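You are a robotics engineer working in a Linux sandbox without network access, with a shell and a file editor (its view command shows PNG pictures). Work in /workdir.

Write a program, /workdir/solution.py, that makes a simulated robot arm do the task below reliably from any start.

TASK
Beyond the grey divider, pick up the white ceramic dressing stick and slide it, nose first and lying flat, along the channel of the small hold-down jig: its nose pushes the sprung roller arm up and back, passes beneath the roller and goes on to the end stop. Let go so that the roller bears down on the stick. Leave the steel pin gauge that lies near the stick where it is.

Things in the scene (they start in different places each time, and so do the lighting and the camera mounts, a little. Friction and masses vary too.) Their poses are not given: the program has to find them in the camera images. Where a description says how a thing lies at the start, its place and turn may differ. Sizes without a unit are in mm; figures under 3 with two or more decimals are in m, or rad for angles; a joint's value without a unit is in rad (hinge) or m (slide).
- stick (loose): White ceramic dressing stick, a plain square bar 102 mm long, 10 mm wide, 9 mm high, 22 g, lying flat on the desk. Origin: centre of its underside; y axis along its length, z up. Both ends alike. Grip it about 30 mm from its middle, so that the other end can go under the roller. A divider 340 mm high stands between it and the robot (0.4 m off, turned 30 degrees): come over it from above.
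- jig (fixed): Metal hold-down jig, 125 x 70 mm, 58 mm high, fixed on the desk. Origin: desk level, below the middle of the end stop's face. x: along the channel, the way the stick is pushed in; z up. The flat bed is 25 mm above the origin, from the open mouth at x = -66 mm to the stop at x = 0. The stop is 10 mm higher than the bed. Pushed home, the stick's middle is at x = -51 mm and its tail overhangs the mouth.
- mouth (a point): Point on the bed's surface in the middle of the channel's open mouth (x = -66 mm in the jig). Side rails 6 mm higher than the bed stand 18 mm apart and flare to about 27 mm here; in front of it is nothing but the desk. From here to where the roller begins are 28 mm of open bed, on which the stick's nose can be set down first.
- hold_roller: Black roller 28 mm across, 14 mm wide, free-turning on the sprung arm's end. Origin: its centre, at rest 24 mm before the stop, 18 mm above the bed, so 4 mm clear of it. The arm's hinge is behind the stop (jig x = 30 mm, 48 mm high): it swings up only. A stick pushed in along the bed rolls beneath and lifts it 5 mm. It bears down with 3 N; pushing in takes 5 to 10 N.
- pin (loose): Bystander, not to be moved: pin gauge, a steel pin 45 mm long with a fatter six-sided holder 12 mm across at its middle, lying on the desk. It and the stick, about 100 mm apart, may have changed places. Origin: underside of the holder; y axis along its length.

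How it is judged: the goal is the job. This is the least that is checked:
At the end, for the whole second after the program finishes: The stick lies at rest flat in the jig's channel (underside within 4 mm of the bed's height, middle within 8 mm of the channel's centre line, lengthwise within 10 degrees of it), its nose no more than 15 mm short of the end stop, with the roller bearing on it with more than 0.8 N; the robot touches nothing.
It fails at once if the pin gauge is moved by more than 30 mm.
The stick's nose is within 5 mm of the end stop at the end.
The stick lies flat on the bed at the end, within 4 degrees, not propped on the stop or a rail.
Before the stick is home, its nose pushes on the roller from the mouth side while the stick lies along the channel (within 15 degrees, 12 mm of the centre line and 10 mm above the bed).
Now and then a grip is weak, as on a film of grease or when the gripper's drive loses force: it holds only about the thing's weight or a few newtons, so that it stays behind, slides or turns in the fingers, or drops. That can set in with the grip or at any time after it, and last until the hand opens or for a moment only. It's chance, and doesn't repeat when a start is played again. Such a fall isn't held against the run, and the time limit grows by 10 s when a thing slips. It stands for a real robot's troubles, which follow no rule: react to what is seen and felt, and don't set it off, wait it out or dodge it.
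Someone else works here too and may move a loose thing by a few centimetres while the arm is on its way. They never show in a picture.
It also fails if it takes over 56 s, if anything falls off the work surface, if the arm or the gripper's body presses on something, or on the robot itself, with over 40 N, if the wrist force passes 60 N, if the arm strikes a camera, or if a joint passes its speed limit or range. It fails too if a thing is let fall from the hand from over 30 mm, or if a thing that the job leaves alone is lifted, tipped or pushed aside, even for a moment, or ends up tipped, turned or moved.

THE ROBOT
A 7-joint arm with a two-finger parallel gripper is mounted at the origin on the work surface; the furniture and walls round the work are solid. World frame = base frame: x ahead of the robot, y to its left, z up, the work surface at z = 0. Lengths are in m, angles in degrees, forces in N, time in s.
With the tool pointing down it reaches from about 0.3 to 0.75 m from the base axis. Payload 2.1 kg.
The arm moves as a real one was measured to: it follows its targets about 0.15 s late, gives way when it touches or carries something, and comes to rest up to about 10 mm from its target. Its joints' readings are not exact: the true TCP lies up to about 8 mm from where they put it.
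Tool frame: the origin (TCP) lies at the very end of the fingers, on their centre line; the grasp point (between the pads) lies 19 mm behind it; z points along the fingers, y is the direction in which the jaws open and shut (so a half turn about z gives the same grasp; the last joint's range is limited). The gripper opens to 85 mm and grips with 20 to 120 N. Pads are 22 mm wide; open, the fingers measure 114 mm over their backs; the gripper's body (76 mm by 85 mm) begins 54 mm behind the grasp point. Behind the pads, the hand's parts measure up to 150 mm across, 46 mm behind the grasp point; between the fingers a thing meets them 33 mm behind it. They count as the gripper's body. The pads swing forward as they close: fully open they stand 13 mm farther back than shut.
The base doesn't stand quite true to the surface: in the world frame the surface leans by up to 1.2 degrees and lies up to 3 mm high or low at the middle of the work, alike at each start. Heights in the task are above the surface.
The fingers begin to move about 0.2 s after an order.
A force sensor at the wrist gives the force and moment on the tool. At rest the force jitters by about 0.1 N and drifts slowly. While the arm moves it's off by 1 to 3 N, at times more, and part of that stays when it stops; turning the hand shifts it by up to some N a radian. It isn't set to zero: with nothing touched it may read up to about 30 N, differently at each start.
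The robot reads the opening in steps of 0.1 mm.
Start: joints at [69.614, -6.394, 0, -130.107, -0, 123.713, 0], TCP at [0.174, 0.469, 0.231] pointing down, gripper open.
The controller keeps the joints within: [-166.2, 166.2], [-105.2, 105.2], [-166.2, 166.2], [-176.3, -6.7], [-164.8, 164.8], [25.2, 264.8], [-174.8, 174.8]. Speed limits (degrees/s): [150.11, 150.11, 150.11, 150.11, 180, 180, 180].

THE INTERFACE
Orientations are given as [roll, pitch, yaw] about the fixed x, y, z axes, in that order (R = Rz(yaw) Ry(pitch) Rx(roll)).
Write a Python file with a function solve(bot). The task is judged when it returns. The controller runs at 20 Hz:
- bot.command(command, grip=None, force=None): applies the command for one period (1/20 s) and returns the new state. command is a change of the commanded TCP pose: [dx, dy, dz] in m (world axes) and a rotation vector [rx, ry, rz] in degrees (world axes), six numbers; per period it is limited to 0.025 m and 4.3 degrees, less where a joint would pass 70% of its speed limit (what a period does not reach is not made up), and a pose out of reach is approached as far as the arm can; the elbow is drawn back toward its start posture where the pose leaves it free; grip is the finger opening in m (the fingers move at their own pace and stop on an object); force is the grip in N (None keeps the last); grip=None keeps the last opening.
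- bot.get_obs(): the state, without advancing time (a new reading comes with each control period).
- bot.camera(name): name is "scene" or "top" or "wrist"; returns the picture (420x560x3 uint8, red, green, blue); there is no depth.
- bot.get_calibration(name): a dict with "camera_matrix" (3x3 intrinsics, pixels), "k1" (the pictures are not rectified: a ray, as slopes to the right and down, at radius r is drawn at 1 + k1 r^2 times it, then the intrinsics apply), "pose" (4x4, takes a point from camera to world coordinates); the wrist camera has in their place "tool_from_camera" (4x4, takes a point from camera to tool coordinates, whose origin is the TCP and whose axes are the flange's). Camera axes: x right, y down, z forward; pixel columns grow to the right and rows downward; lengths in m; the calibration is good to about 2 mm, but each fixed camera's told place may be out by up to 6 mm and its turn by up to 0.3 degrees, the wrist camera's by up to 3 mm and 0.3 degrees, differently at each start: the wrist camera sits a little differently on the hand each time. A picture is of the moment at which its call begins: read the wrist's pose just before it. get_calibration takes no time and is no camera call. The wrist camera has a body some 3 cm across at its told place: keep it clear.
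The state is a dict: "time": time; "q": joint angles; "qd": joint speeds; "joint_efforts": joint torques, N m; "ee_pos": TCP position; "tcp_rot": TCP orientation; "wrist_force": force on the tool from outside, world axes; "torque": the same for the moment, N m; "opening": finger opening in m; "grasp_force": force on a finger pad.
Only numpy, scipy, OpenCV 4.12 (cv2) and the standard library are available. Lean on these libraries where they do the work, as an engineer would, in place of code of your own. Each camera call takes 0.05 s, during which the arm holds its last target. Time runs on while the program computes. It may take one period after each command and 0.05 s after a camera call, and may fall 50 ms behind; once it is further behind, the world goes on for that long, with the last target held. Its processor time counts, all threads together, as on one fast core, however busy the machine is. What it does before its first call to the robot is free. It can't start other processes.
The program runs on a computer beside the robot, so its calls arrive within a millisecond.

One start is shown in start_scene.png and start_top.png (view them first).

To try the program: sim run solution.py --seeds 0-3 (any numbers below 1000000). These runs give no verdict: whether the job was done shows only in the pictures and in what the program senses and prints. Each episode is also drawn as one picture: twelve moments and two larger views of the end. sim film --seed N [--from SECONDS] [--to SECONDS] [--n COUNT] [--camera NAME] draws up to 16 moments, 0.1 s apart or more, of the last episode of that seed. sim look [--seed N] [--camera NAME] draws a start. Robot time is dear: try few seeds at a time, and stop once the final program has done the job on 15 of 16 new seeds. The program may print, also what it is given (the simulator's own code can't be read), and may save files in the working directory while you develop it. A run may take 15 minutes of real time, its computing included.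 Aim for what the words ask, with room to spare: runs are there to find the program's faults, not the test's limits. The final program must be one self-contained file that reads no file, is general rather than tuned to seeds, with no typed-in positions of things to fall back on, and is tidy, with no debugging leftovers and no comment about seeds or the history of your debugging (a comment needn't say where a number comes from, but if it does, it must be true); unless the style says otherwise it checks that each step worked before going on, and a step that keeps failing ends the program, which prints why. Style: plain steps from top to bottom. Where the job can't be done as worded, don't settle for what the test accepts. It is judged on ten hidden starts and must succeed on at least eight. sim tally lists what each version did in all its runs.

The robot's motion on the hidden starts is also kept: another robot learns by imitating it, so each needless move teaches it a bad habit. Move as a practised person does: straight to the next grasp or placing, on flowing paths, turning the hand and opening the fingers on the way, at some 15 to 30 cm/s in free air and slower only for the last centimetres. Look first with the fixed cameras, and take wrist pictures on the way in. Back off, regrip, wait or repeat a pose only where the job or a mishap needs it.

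View /workdir/start_scene.png

View /workdir/start_top.png

```bash
cd /workdir; ls -la; sim --help; sim run --help; sim look --help; sim film --help; nproc; python3 -c "import matplotlib; print('mpl')"
```

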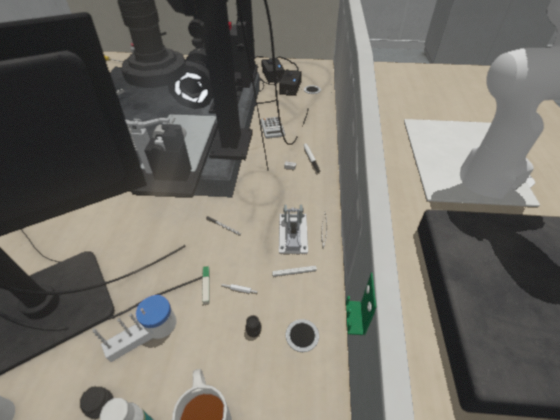

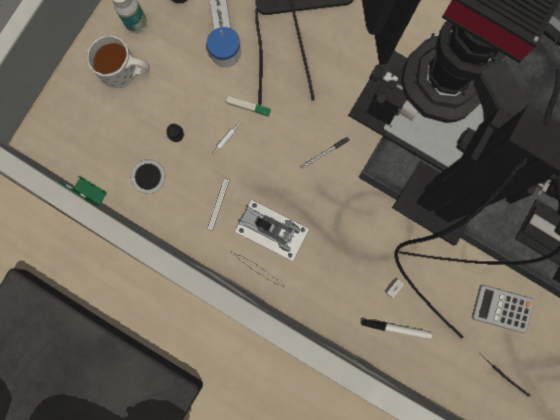

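```text
total 556
drwxr-xr-x  3 agent agent   4096 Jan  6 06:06 .
drwxr-xr-x 23 root  root    4096 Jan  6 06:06 ..
drwxr-xr-x  2 agent agent   4096 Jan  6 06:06 pics
-rw-r--r--  1 agent agent 289123 Jan  1  1970 start_scene.png
-rw-r--r--  1 agent agent 264900 Jan  1  1970 start_top.png
usage: sim [-h] {run,look,film,tally} ...

positional arguments:
  {run,look,film,tally}

options:
  -h, --help            show this help message and exit
usage: sim run [-h] [--seeds SEEDS] [--film] program

positional arguments:
  program

options:
  -h, --help     show this help message and exit
  --seeds SEEDS
  --film
usage: sim look [-h] [--seed SEED] [--camera CAMERA]

options:
  -h, --help       show this help message and exit
  --seed SEED
  --camera CAMERA
usage: sim film [-h] [--seed SEED] [--from START] [--to STOP] [--n N]
                [--camera CAMERA]

options:
  -h, --help       show this help message and exit
  --seed SEED
  --from START
  --to STOP
  --n N
  --camera CAMERA
4
Traceback (most recent call last):
  File "<string>", line 1, in <module>
    import matplotlib; print('mpl')
    ^^^^^^^^^^^^^^^^^
ModuleNotFoundError: No module named 'matplotlib'
```

```bash
cd /workdir; for s in 0 1 2 3 4 5; do sim look --seed $s --camera top; done; sim look --seed 0 --camera wrist; sim look --seed 0; ls pics; sim tally
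```

```text
picture: /workdir/pics/look_1.png
picture: /workdir/pics/look_2.png
picture: /workdir/pics/look_3.png
picture: /workdir/pics/look_4.png
picture: /workdir/pics/look_5.png
picture: /workdir/pics/look_6.png
picture: /workdir/pics/look_7.png
picture: /workdir/pics/look_8.png
look_1.png
look_2.png
look_3.png
look_4.png
look_5.png
look_6.png
look_7.png
look_8.png
no runs yet
```

```bash
cd /workdir; python3 -c "
import cv2,numpy as np
im=[cv2.imread(f'pics/look_{i}.png') for i in range(1,9)]
print([i.shape for i in im])
cv2.imwrite('m.png',np.vstack([np.hstack(im[0:3]),np.hstack(im[3:6])]))
"
```

View /workdir/m.png

View /workdir/pics/look_7.png

View /workdir/pics/look_8.png

```text
[(420, 560, 3), (420, 560, 3), (420, 560, 3), (420, 560, 3), (420, 560, 3), (420, 560, 3), (420, 560, 3), (420, 560, 3)]
```

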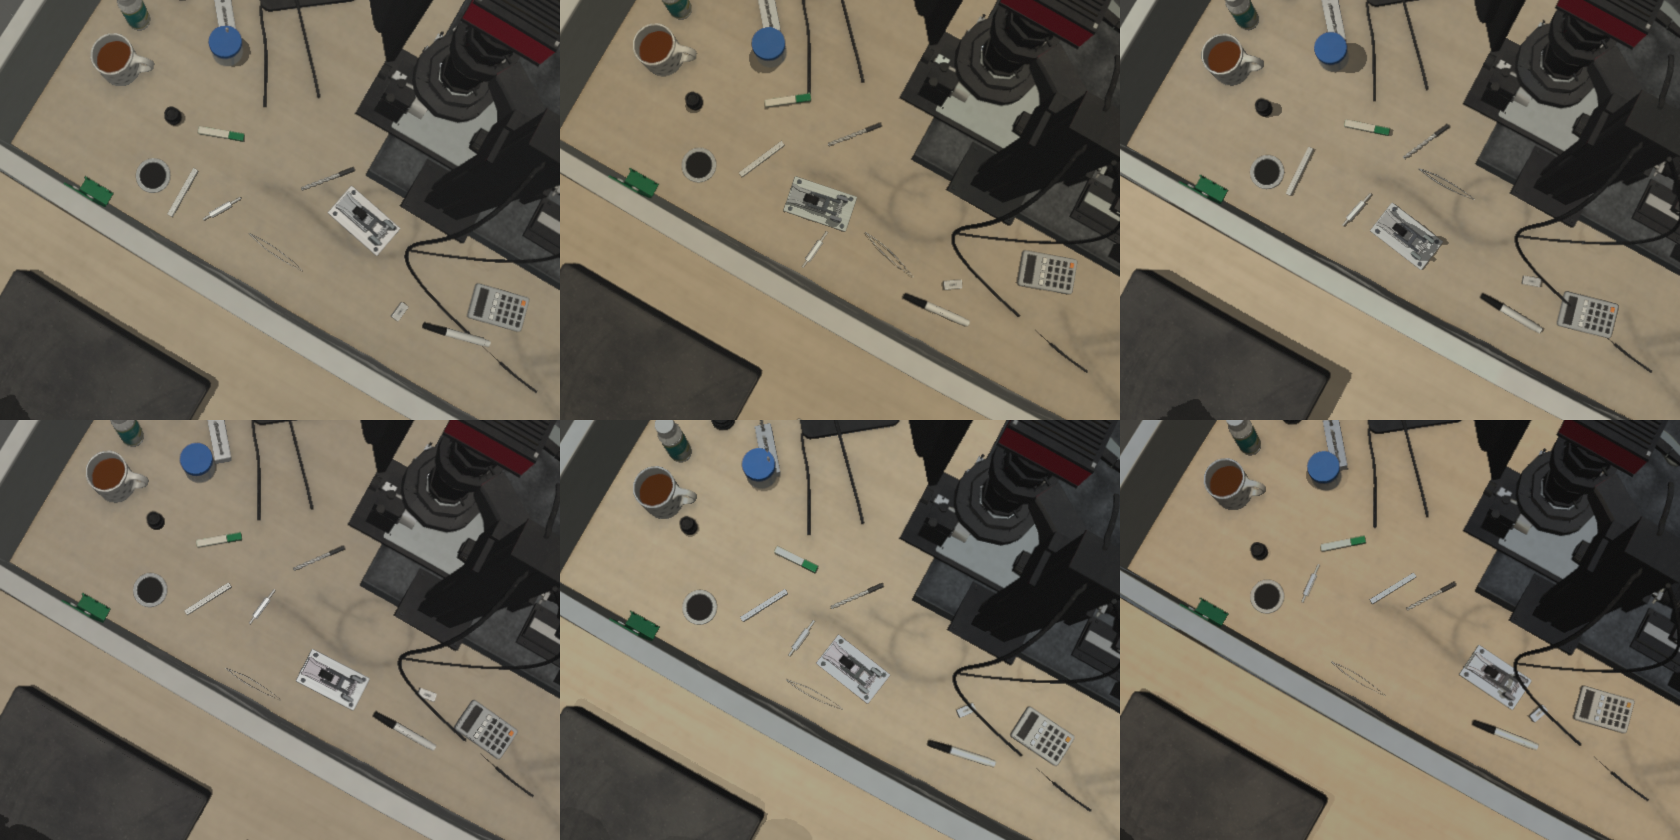

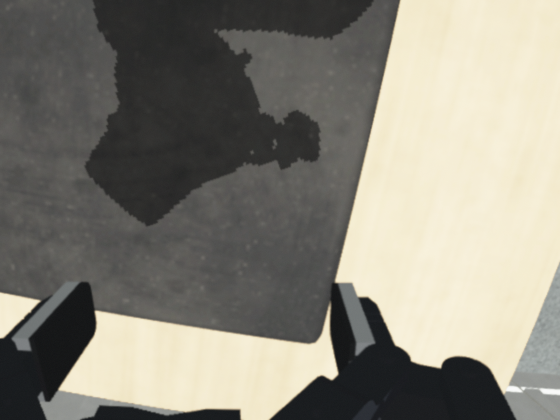

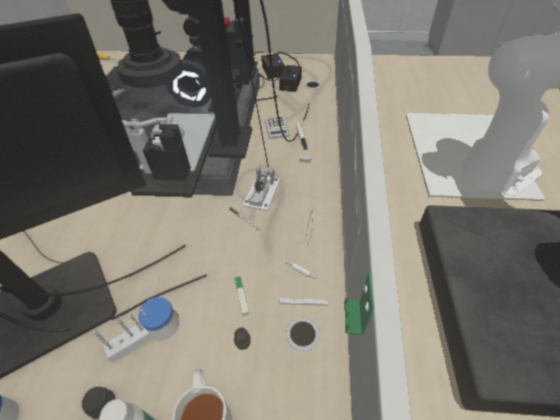

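```bash
cd /workdir; mkdir -p d; cat > dump.py <<'E'
import pickle, numpy as np, time, os
def solve(bot):
    o=bot.get_obs()
    d={'obs':o}
    for n in ('top','scene','wrist'):
        d[n]=bot.camera(n); d['cal_'+n]=bot.get_calibration(n)
    k=len([f for f in os.listdir('d') if f.startswith('s_')])
    pickle.dump(d,open('d/s_%d.pkl'%int(time.time()*1000),'wb'))
    np.set_printoptions(precision=4,suppress=True)
    if k<2:
        print(o)
        for n in ('top','scene','wrist'): print(n,d['cal_'+n])
E
time sim run dump.py --seeds 0-1; ls d
```

```text
seed 0: ran (1.45 s)
  peaks (forces smoothed over 0.04 s; joint_speed as a share of its limit): {'wrist_N': 0.04, 'joint_speed': 0.0}
  printed:
    {'time': 0.0, 'q': array([  69.613 ,   -6.4369,    0.0027, -130.1605,    0.    ,  123.703 ,
              0.0026]), 'qd': array([-0.099 , -0.0282, -0.07  ,  0.0124,  0.047 ,  0.1496,  0.0028]), 'joint_efforts': array([  0.1186, -27.112 ,   0.0624,  22.7898,   0.6552,   2.3934,
            -0.0115]), 'ee_pos': array([0.174 , 0.4683, 0.2313]), 'tcp_rot': array([179.9997,   0.0205,  69.613 ]), 'wrist_force': array([  3.7639,   7.3184, -12.2638]), 'torque': array([ 0.1807, -0.2322, -0.0851]), 'grasp_force': 0.0, 'opening': 0.085386}
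    top {'camera_matrix': array([[719.6724,   0.    , 279.3756],
           [  0.    , 719.6724, 212.4589],
           [  0.    ,   0.    ,   1.    ]]), 'k1': -0.1978851233510311, 'pose': array([[ 0.0027, -0.9949,  0.1005,  0.4806],
           [-0.9999, -0.0016,  0.0107, -0.0878],
           [-0.0105, -0.1006, -0.9949,  1.3673],
           [ 0.    ,  0.    ,  0.    ,  1.    ]])}
    scene {'camera_matrix': array([[345.2263,   0.    , 286.3857],
           [  0.    , 345.2263, 208.5827],
           [  0.    ,   0.    ,   1.    ]]), 'k1': 0.002501562589800114, 'pose': array([[-0.8974,  0.3414, -0.2795,  0.8179],
           [ 0.441 ,  0.6713, -0.5957,  0.4023],
           [-0.0158, -0.6579, -0.753 ,  0.6959],
           [ 0.    ,  0.    ,  0.    ,  1.    ]])}
    wrist {'camera_matrix': array([[411.8973,   0.    , 275.5119],
           [  0.    , 411.8973, 204.7835],
           [  0.    ,   0.    ,   1.    ]]), 'k1': -0.10431304757301475, 'tool_from_camera': array([[ 0.0005,  0.9558,  0.2939, -0.0764],
           [-1.    ,  0.0008, -0.0007, -0.0249],
           [-0.0009, -0.2939,  0.9558, -0.1433],
           [ 0.    ,  0.    ,  0.    ,  1.    ]])}
seed 1: ran (1.45 s)
  peaks (forces smoothed over 0.04 s; joint_speed as a share of its limit): {'wrist_N': 0.04, 'joint_speed': 0.0}
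  printed:
    {'time': 0.0, 'q': array([  69.6147,   -6.4354,    0.0003, -130.1622,    0.0005,  123.7075,
             -0.0007]), 'qd': array([-0.0851,  0.0071,  0.1113,  0.0946,  0.059 ,  0.0775,  0.03  ]), 'joint_efforts': array([  0.1211, -27.0937,   0.0712,  22.8115,   0.6714,   2.4004,
            -0.0118]), 'ee_pos': array([0.174 , 0.4684, 0.2312]), 'tcp_rot': array([-179.9996,    0.0193,   69.6154]), 'wrist_force': array([ 1.1131, -6.9168, -3.1608]), 'torque': array([-0.0757,  0.0164, -0.0801]), 'grasp_force': 0.0, 'opening': 0.085386}
    top {'camera_matrix': array([[719.6724,   0.    , 279.3756],
           [  0.    , 719.6724, 212.4589],
           [  0.    ,   0.    ,   1.    ]]), 'k1': -0.1978851233510311, 'pose': array([[-0.0193, -0.9969,  0.076 ,  0.4805],
           [-0.9998,  0.0198,  0.0057, -0.0984],
           [-0.0072, -0.0759, -0.9971,  1.3627],
           [ 0.    ,  0.    ,  0.    ,  1.    ]])}
    scene {'camera_matrix': array([[345.2263,   0.    , 286.3857],
           [  0.    , 345.2263, 208.5827],
           [  0.    ,   0.    ,   1.    ]]), 'k1': 0.002501562589800114, 'pose': array([[-0.9203,  0.3044, -0.2457,  0.834 ],
           [ 0.3912,  0.7079, -0.5881,  0.4206],
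           [-0.0051, -0.6373, -0.7706,  0.6989],
           [ 0.    ,  0.    ,  0.    ,  1.    ]])}
    wrist {'camera_matrix': array([[411.8973,   0.    , 275.5119],
           [  0.    , 411.8973, 204.7835],
           [  0.    ,   0.    ,   1.    ]]), 'k1': -0.10431304757301475, 'tool_from_camera': array([[ 0.0005,  0.9558,  0.2939, -0.0764],
           [-1.    ,  0.0008, -0.0007, -0.0249],
           [-0.0009, -0.2939,  0.9558, -0.1433],
           [ 0.    ,  0.    ,  0.    ,  1.    ]])}
2 run
s_1799215720367.pkl
s_1799215720907.pkl

real	0m8.735s
user	0m0.068s
sys	0m0.013s
```

```bash
cd /workdir; sim run dump.py --seeds 2-23 | tail -3; cd d; i=0; for f in $(ls s_*.pkl | sort); do mv $f start$i.pkl; i=$((i+1)); done; ls; cd ..
cat > lib.py <<'E'
import pickle,numpy as np,cv2
def load(i): return pickle.load(open(f'/workdir/d/start{i}.pkl','rb'))
def proj(P,cal,pose=None):
    T=cal['pose'] if pose is None else pose
    c=(P-T[:3,3])@T[:3,:3]
    s=c[...,:2]/c[...,2:]
    s=s*(1+cal['k1']*(s**2).sum(-1,keepdims=True))
    K=cal['camera_matrix']
    return s*K[0,0]+K[:2,2]
def ortho(img,cal,x0,x1,y0,y1,z,res,pose=None):
    # up = +x, left=+y
    xs=np.arange(x1,x0,-res); ys=np.arange(y1,y0,-res)
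    X,Y=np.meshgrid(xs,ys,indexing='ij')
    uv=proj(np.stack([X,Y,np.full_like(X,z)],-1),cal,pose).astype(np.float32)
    return cv2.remap(img,uv[...,0],uv[...,1],cv2.INTER_CUBIC)
def save(n,im): cv2.imwrite(n,im[...,::-1] if im.ndim==3 else im)
def grid(ims,n):
    ims=list(ims)
    while len(ims)%n: ims.append(np.zeros_like(ims[0]))
    return np.vstack([np.hstack(ims[i:i+n]) for i in range(0,len(ims),n)])
E
python3 -c "
from lib import *
ims=[]
for i in range(24):
    d=load(i); ims.append(ortho(d['top'],d['cal_top'],0.4,0.85,-0.4,0.2,0.005,0.0015))
save('m.png',grid(ims,4))
"
```

View /workdir/m.png

```text
seed 23: ran (1.45 s)
  peaks (forces smoothed over 0.04 s; joint_speed as a share of its limit): {'wrist_N': 0.04, 'joint_speed': 0.0}
22 run
start0.pkl
start1.pkl
start10.pkl
start11.pkl
start12.pkl
start13.pkl
start14.pkl
start15.pkl
start16.pkl
start17.pkl
start18.pkl
start19.pkl
start2.pkl
start20.pkl
start21.pkl
start22.pkl
start23.pkl
start3.pkl
start4.pkl
start5.pkl
start6.pkl
start7.pkl
start8.pkl
start9.pkl
```

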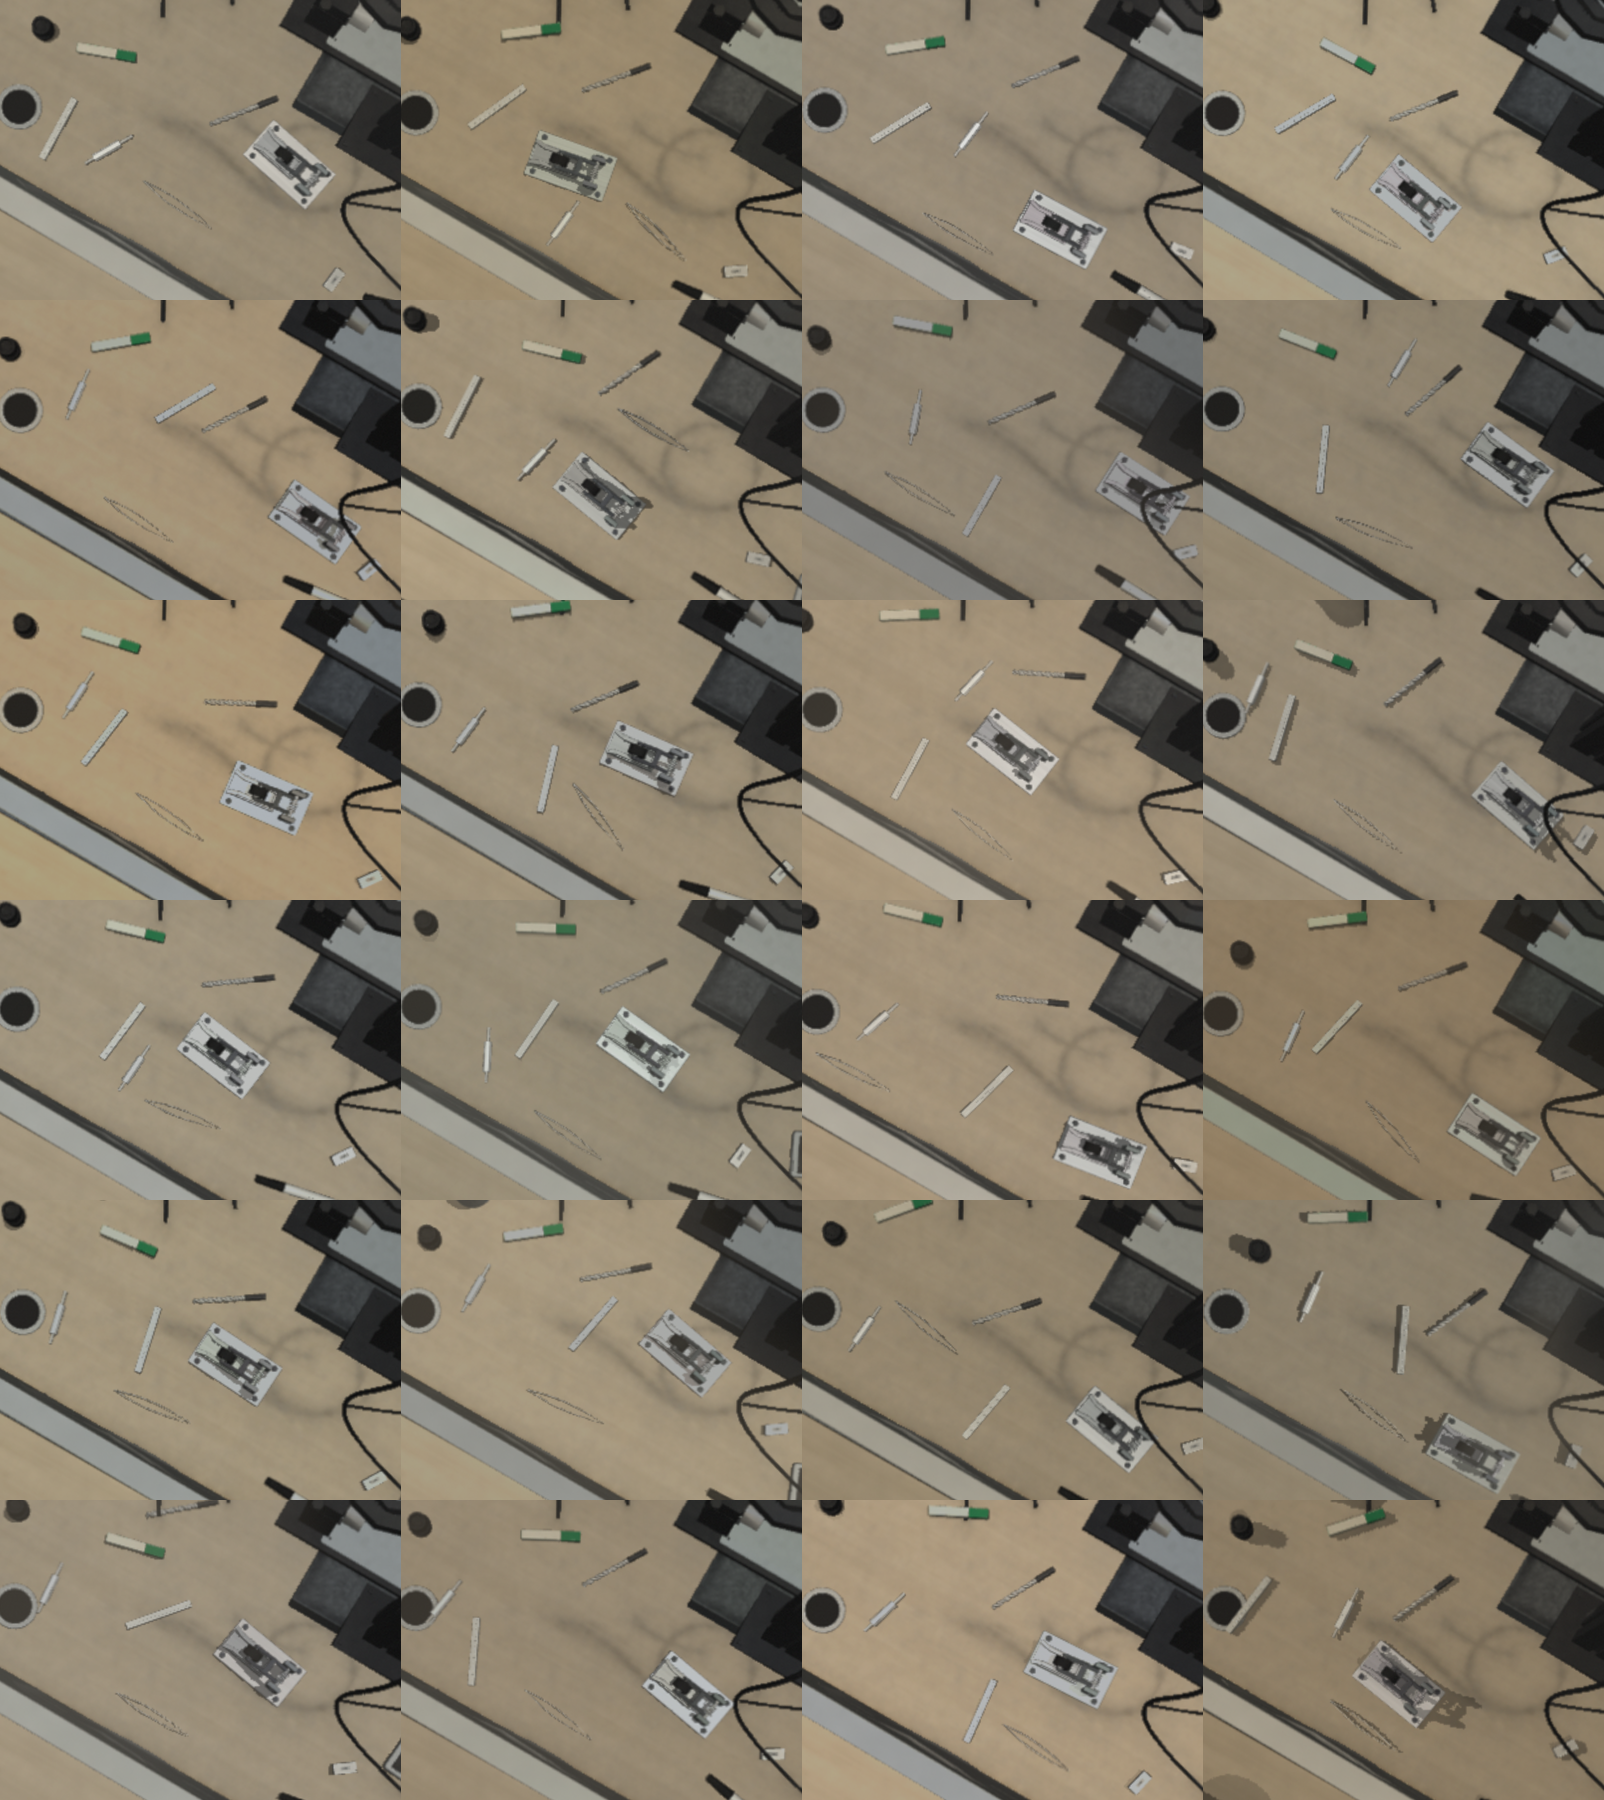

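```bash
cd /workdir; cat >> lib.py <<'E'
DH=[(0,.333,0),(0,0,-90),(0,.316,90),(.0825,0,90),(-.0825,.384,-90),(0,0,90),(.088,0,90)]
def fk(q):
    T=np.eye(4);out=[]
    for (a,d,al),t in zip(DH,np.radians(q)):
        al=np.radians(al);ca,sa,c,s=np.cos(al),np.sin(al),np.cos(t),np.sin(t)
        T=T@np.array([[c,-s,0,a],[s*ca,c*ca,-sa,-d*sa],[s*sa,c*sa,ca,d*ca],[0,0,0,1]]);out.append(T)
    return out
def ray(uv,cal,pose=None):
    T=cal['pose'] if pose is None else pose
    K=cal['camera_matrix']; d=(np.array(uv,float)-K[:2,2])/K[0,0]; s=d.copy()
    for _ in range(10): s=d/(1+cal['k1']*(s**2).sum(-1,keepdims=True))
    r=np.concatenate([s,np.ones(s.shape[:-1]+(1,))],-1)@T[:3,:3].T
    return T[:3,3],r
def onz(uv,cal,z,pose=None):
    o,r=ray(uv,cal,pose); return o+r*((z-o[2])/r[...,2:])
E
python3 -c "
from lib import *
np.set_printoptions(precision=4,suppress=True)
d=load(0)
for T in fk(d['obs']['q']): print(T[:3,3])
print(T, d['obs']['ee_pos'], np.linalg.inv(T)@np.r_[d['obs']['ee_pos'],1])
save('m.png',np.hstack([cv2.resize(d[n],None,fx=1.8,fy=1.8,interpolation=cv2.INTER_CUBIC) for n in ('top','scene')]))
ims=[]
for i in range(4):
  d=load(i)
  for n in('top','scene'):
    ims.append(ortho(d[n],d['cal_'+n],0.2,0.9,-0.5,0.4,0.34,0.002))
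save('m2.png',grid(ims,4))
"
```

View /workdir/m.png

View /workdir/m2.png

```text
[0.    0.    0.333]
[0.    0.    0.333]
[-0.0123 -0.0332  0.647 ]
[0.0162 0.0436 0.6563]
[0.1434 0.386  0.5117]
[0.1434 0.386  0.5117]
[0.1741 0.4684 0.5117]
[[ 0.3484  0.9374 -0.0001  0.1741]
 [ 0.9374 -0.3484 -0.0003  0.4684]
 [-0.0004  0.     -1.      0.5117]
 [ 0.      0.      0.      1.    ]] [0.174  0.4683 0.2313] [ 0.     -0.      0.2804  1.    ]
```

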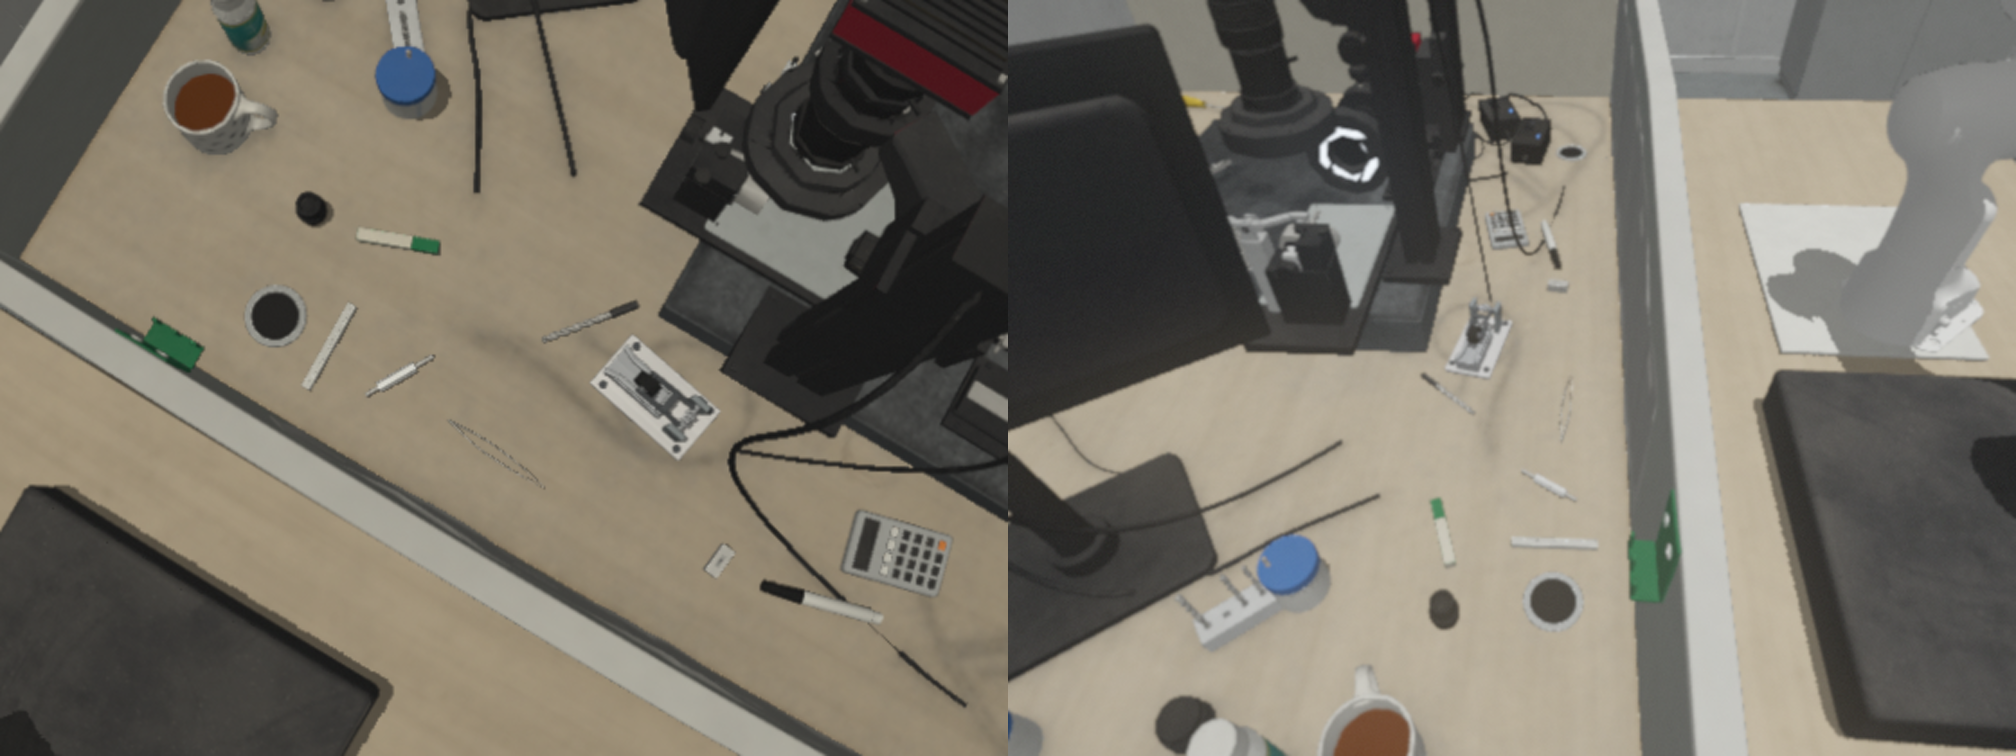

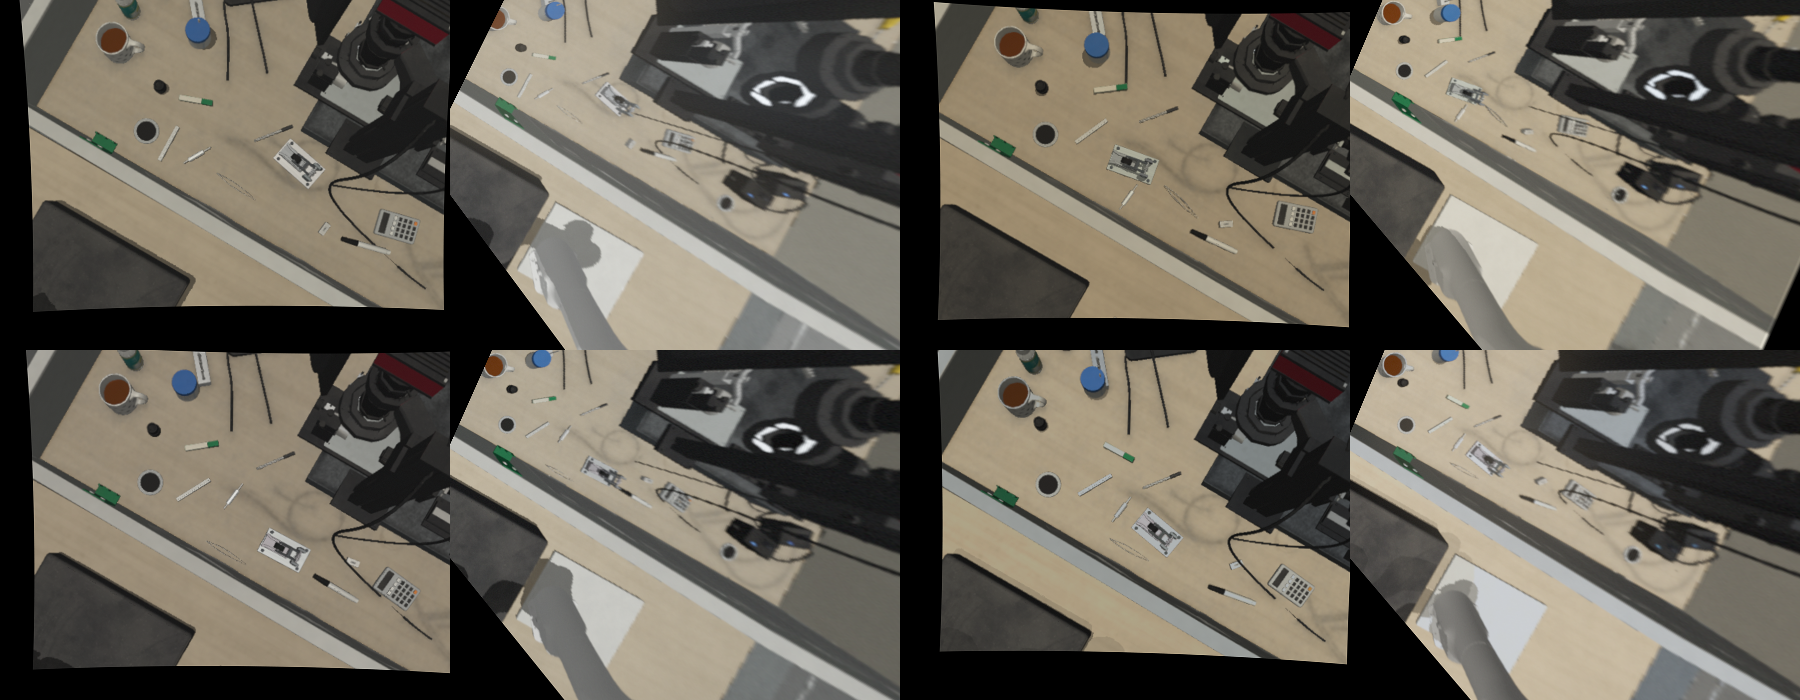

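```bash
cd /workdir; cat >> lib.py <<'E'
N=np.array([np.cos(np.radians(-30)),np.sin(np.radians(-30)),0]); A=np.array([-N[1],N[0],0])
def ortho2(img,cal,n0,n1,a0,a1,z,res,pose=None,ticks=True):
    ns=np.arange(n1,n0,-res); as_=np.arange(a1,a0,-res)
    X,Y=np.meshgrid(ns,as_,indexing='ij')
    uv=proj(X[...,None]*N+Y[...,None]*A+[0,0,z],cal,pose).astype(np.float32)
    im=cv2.remap(img,uv[...,0],uv[...,1],cv2.INTER_CUBIC)
    if ticks:
      for n in np.arange(np.ceil(n0*20)/20,n1,.05):
        r=int(round((n1-n)/res)); im[min(r,len(im)-1),::6]=(255,0,0); cv2.putText(im,'%.2f'%n,(0,r),0,.4,(255,255,0))
      for a in np.arange(np.ceil(a0*10)/10,a1,.1):
        c=int(round((a1-a)/res)); im[::6,min(c,im.shape[1]-1)]=(255,0,0); cv2.putText(im,'%.1f'%a,(c,10),0,.4,(255,255,0))
    return im
E
python3 -c "
from lib import *
d=load(0);ims=[]
for z in (0,0.34):
  for n in('top','scene'):
    ims.append(ortho2(d[n],d['cal_'+n],0.3,0.95,-0.2,0.65,z,0.001))
save('m2.png',grid(ims,2))
"
```

View /workdir/m2.png

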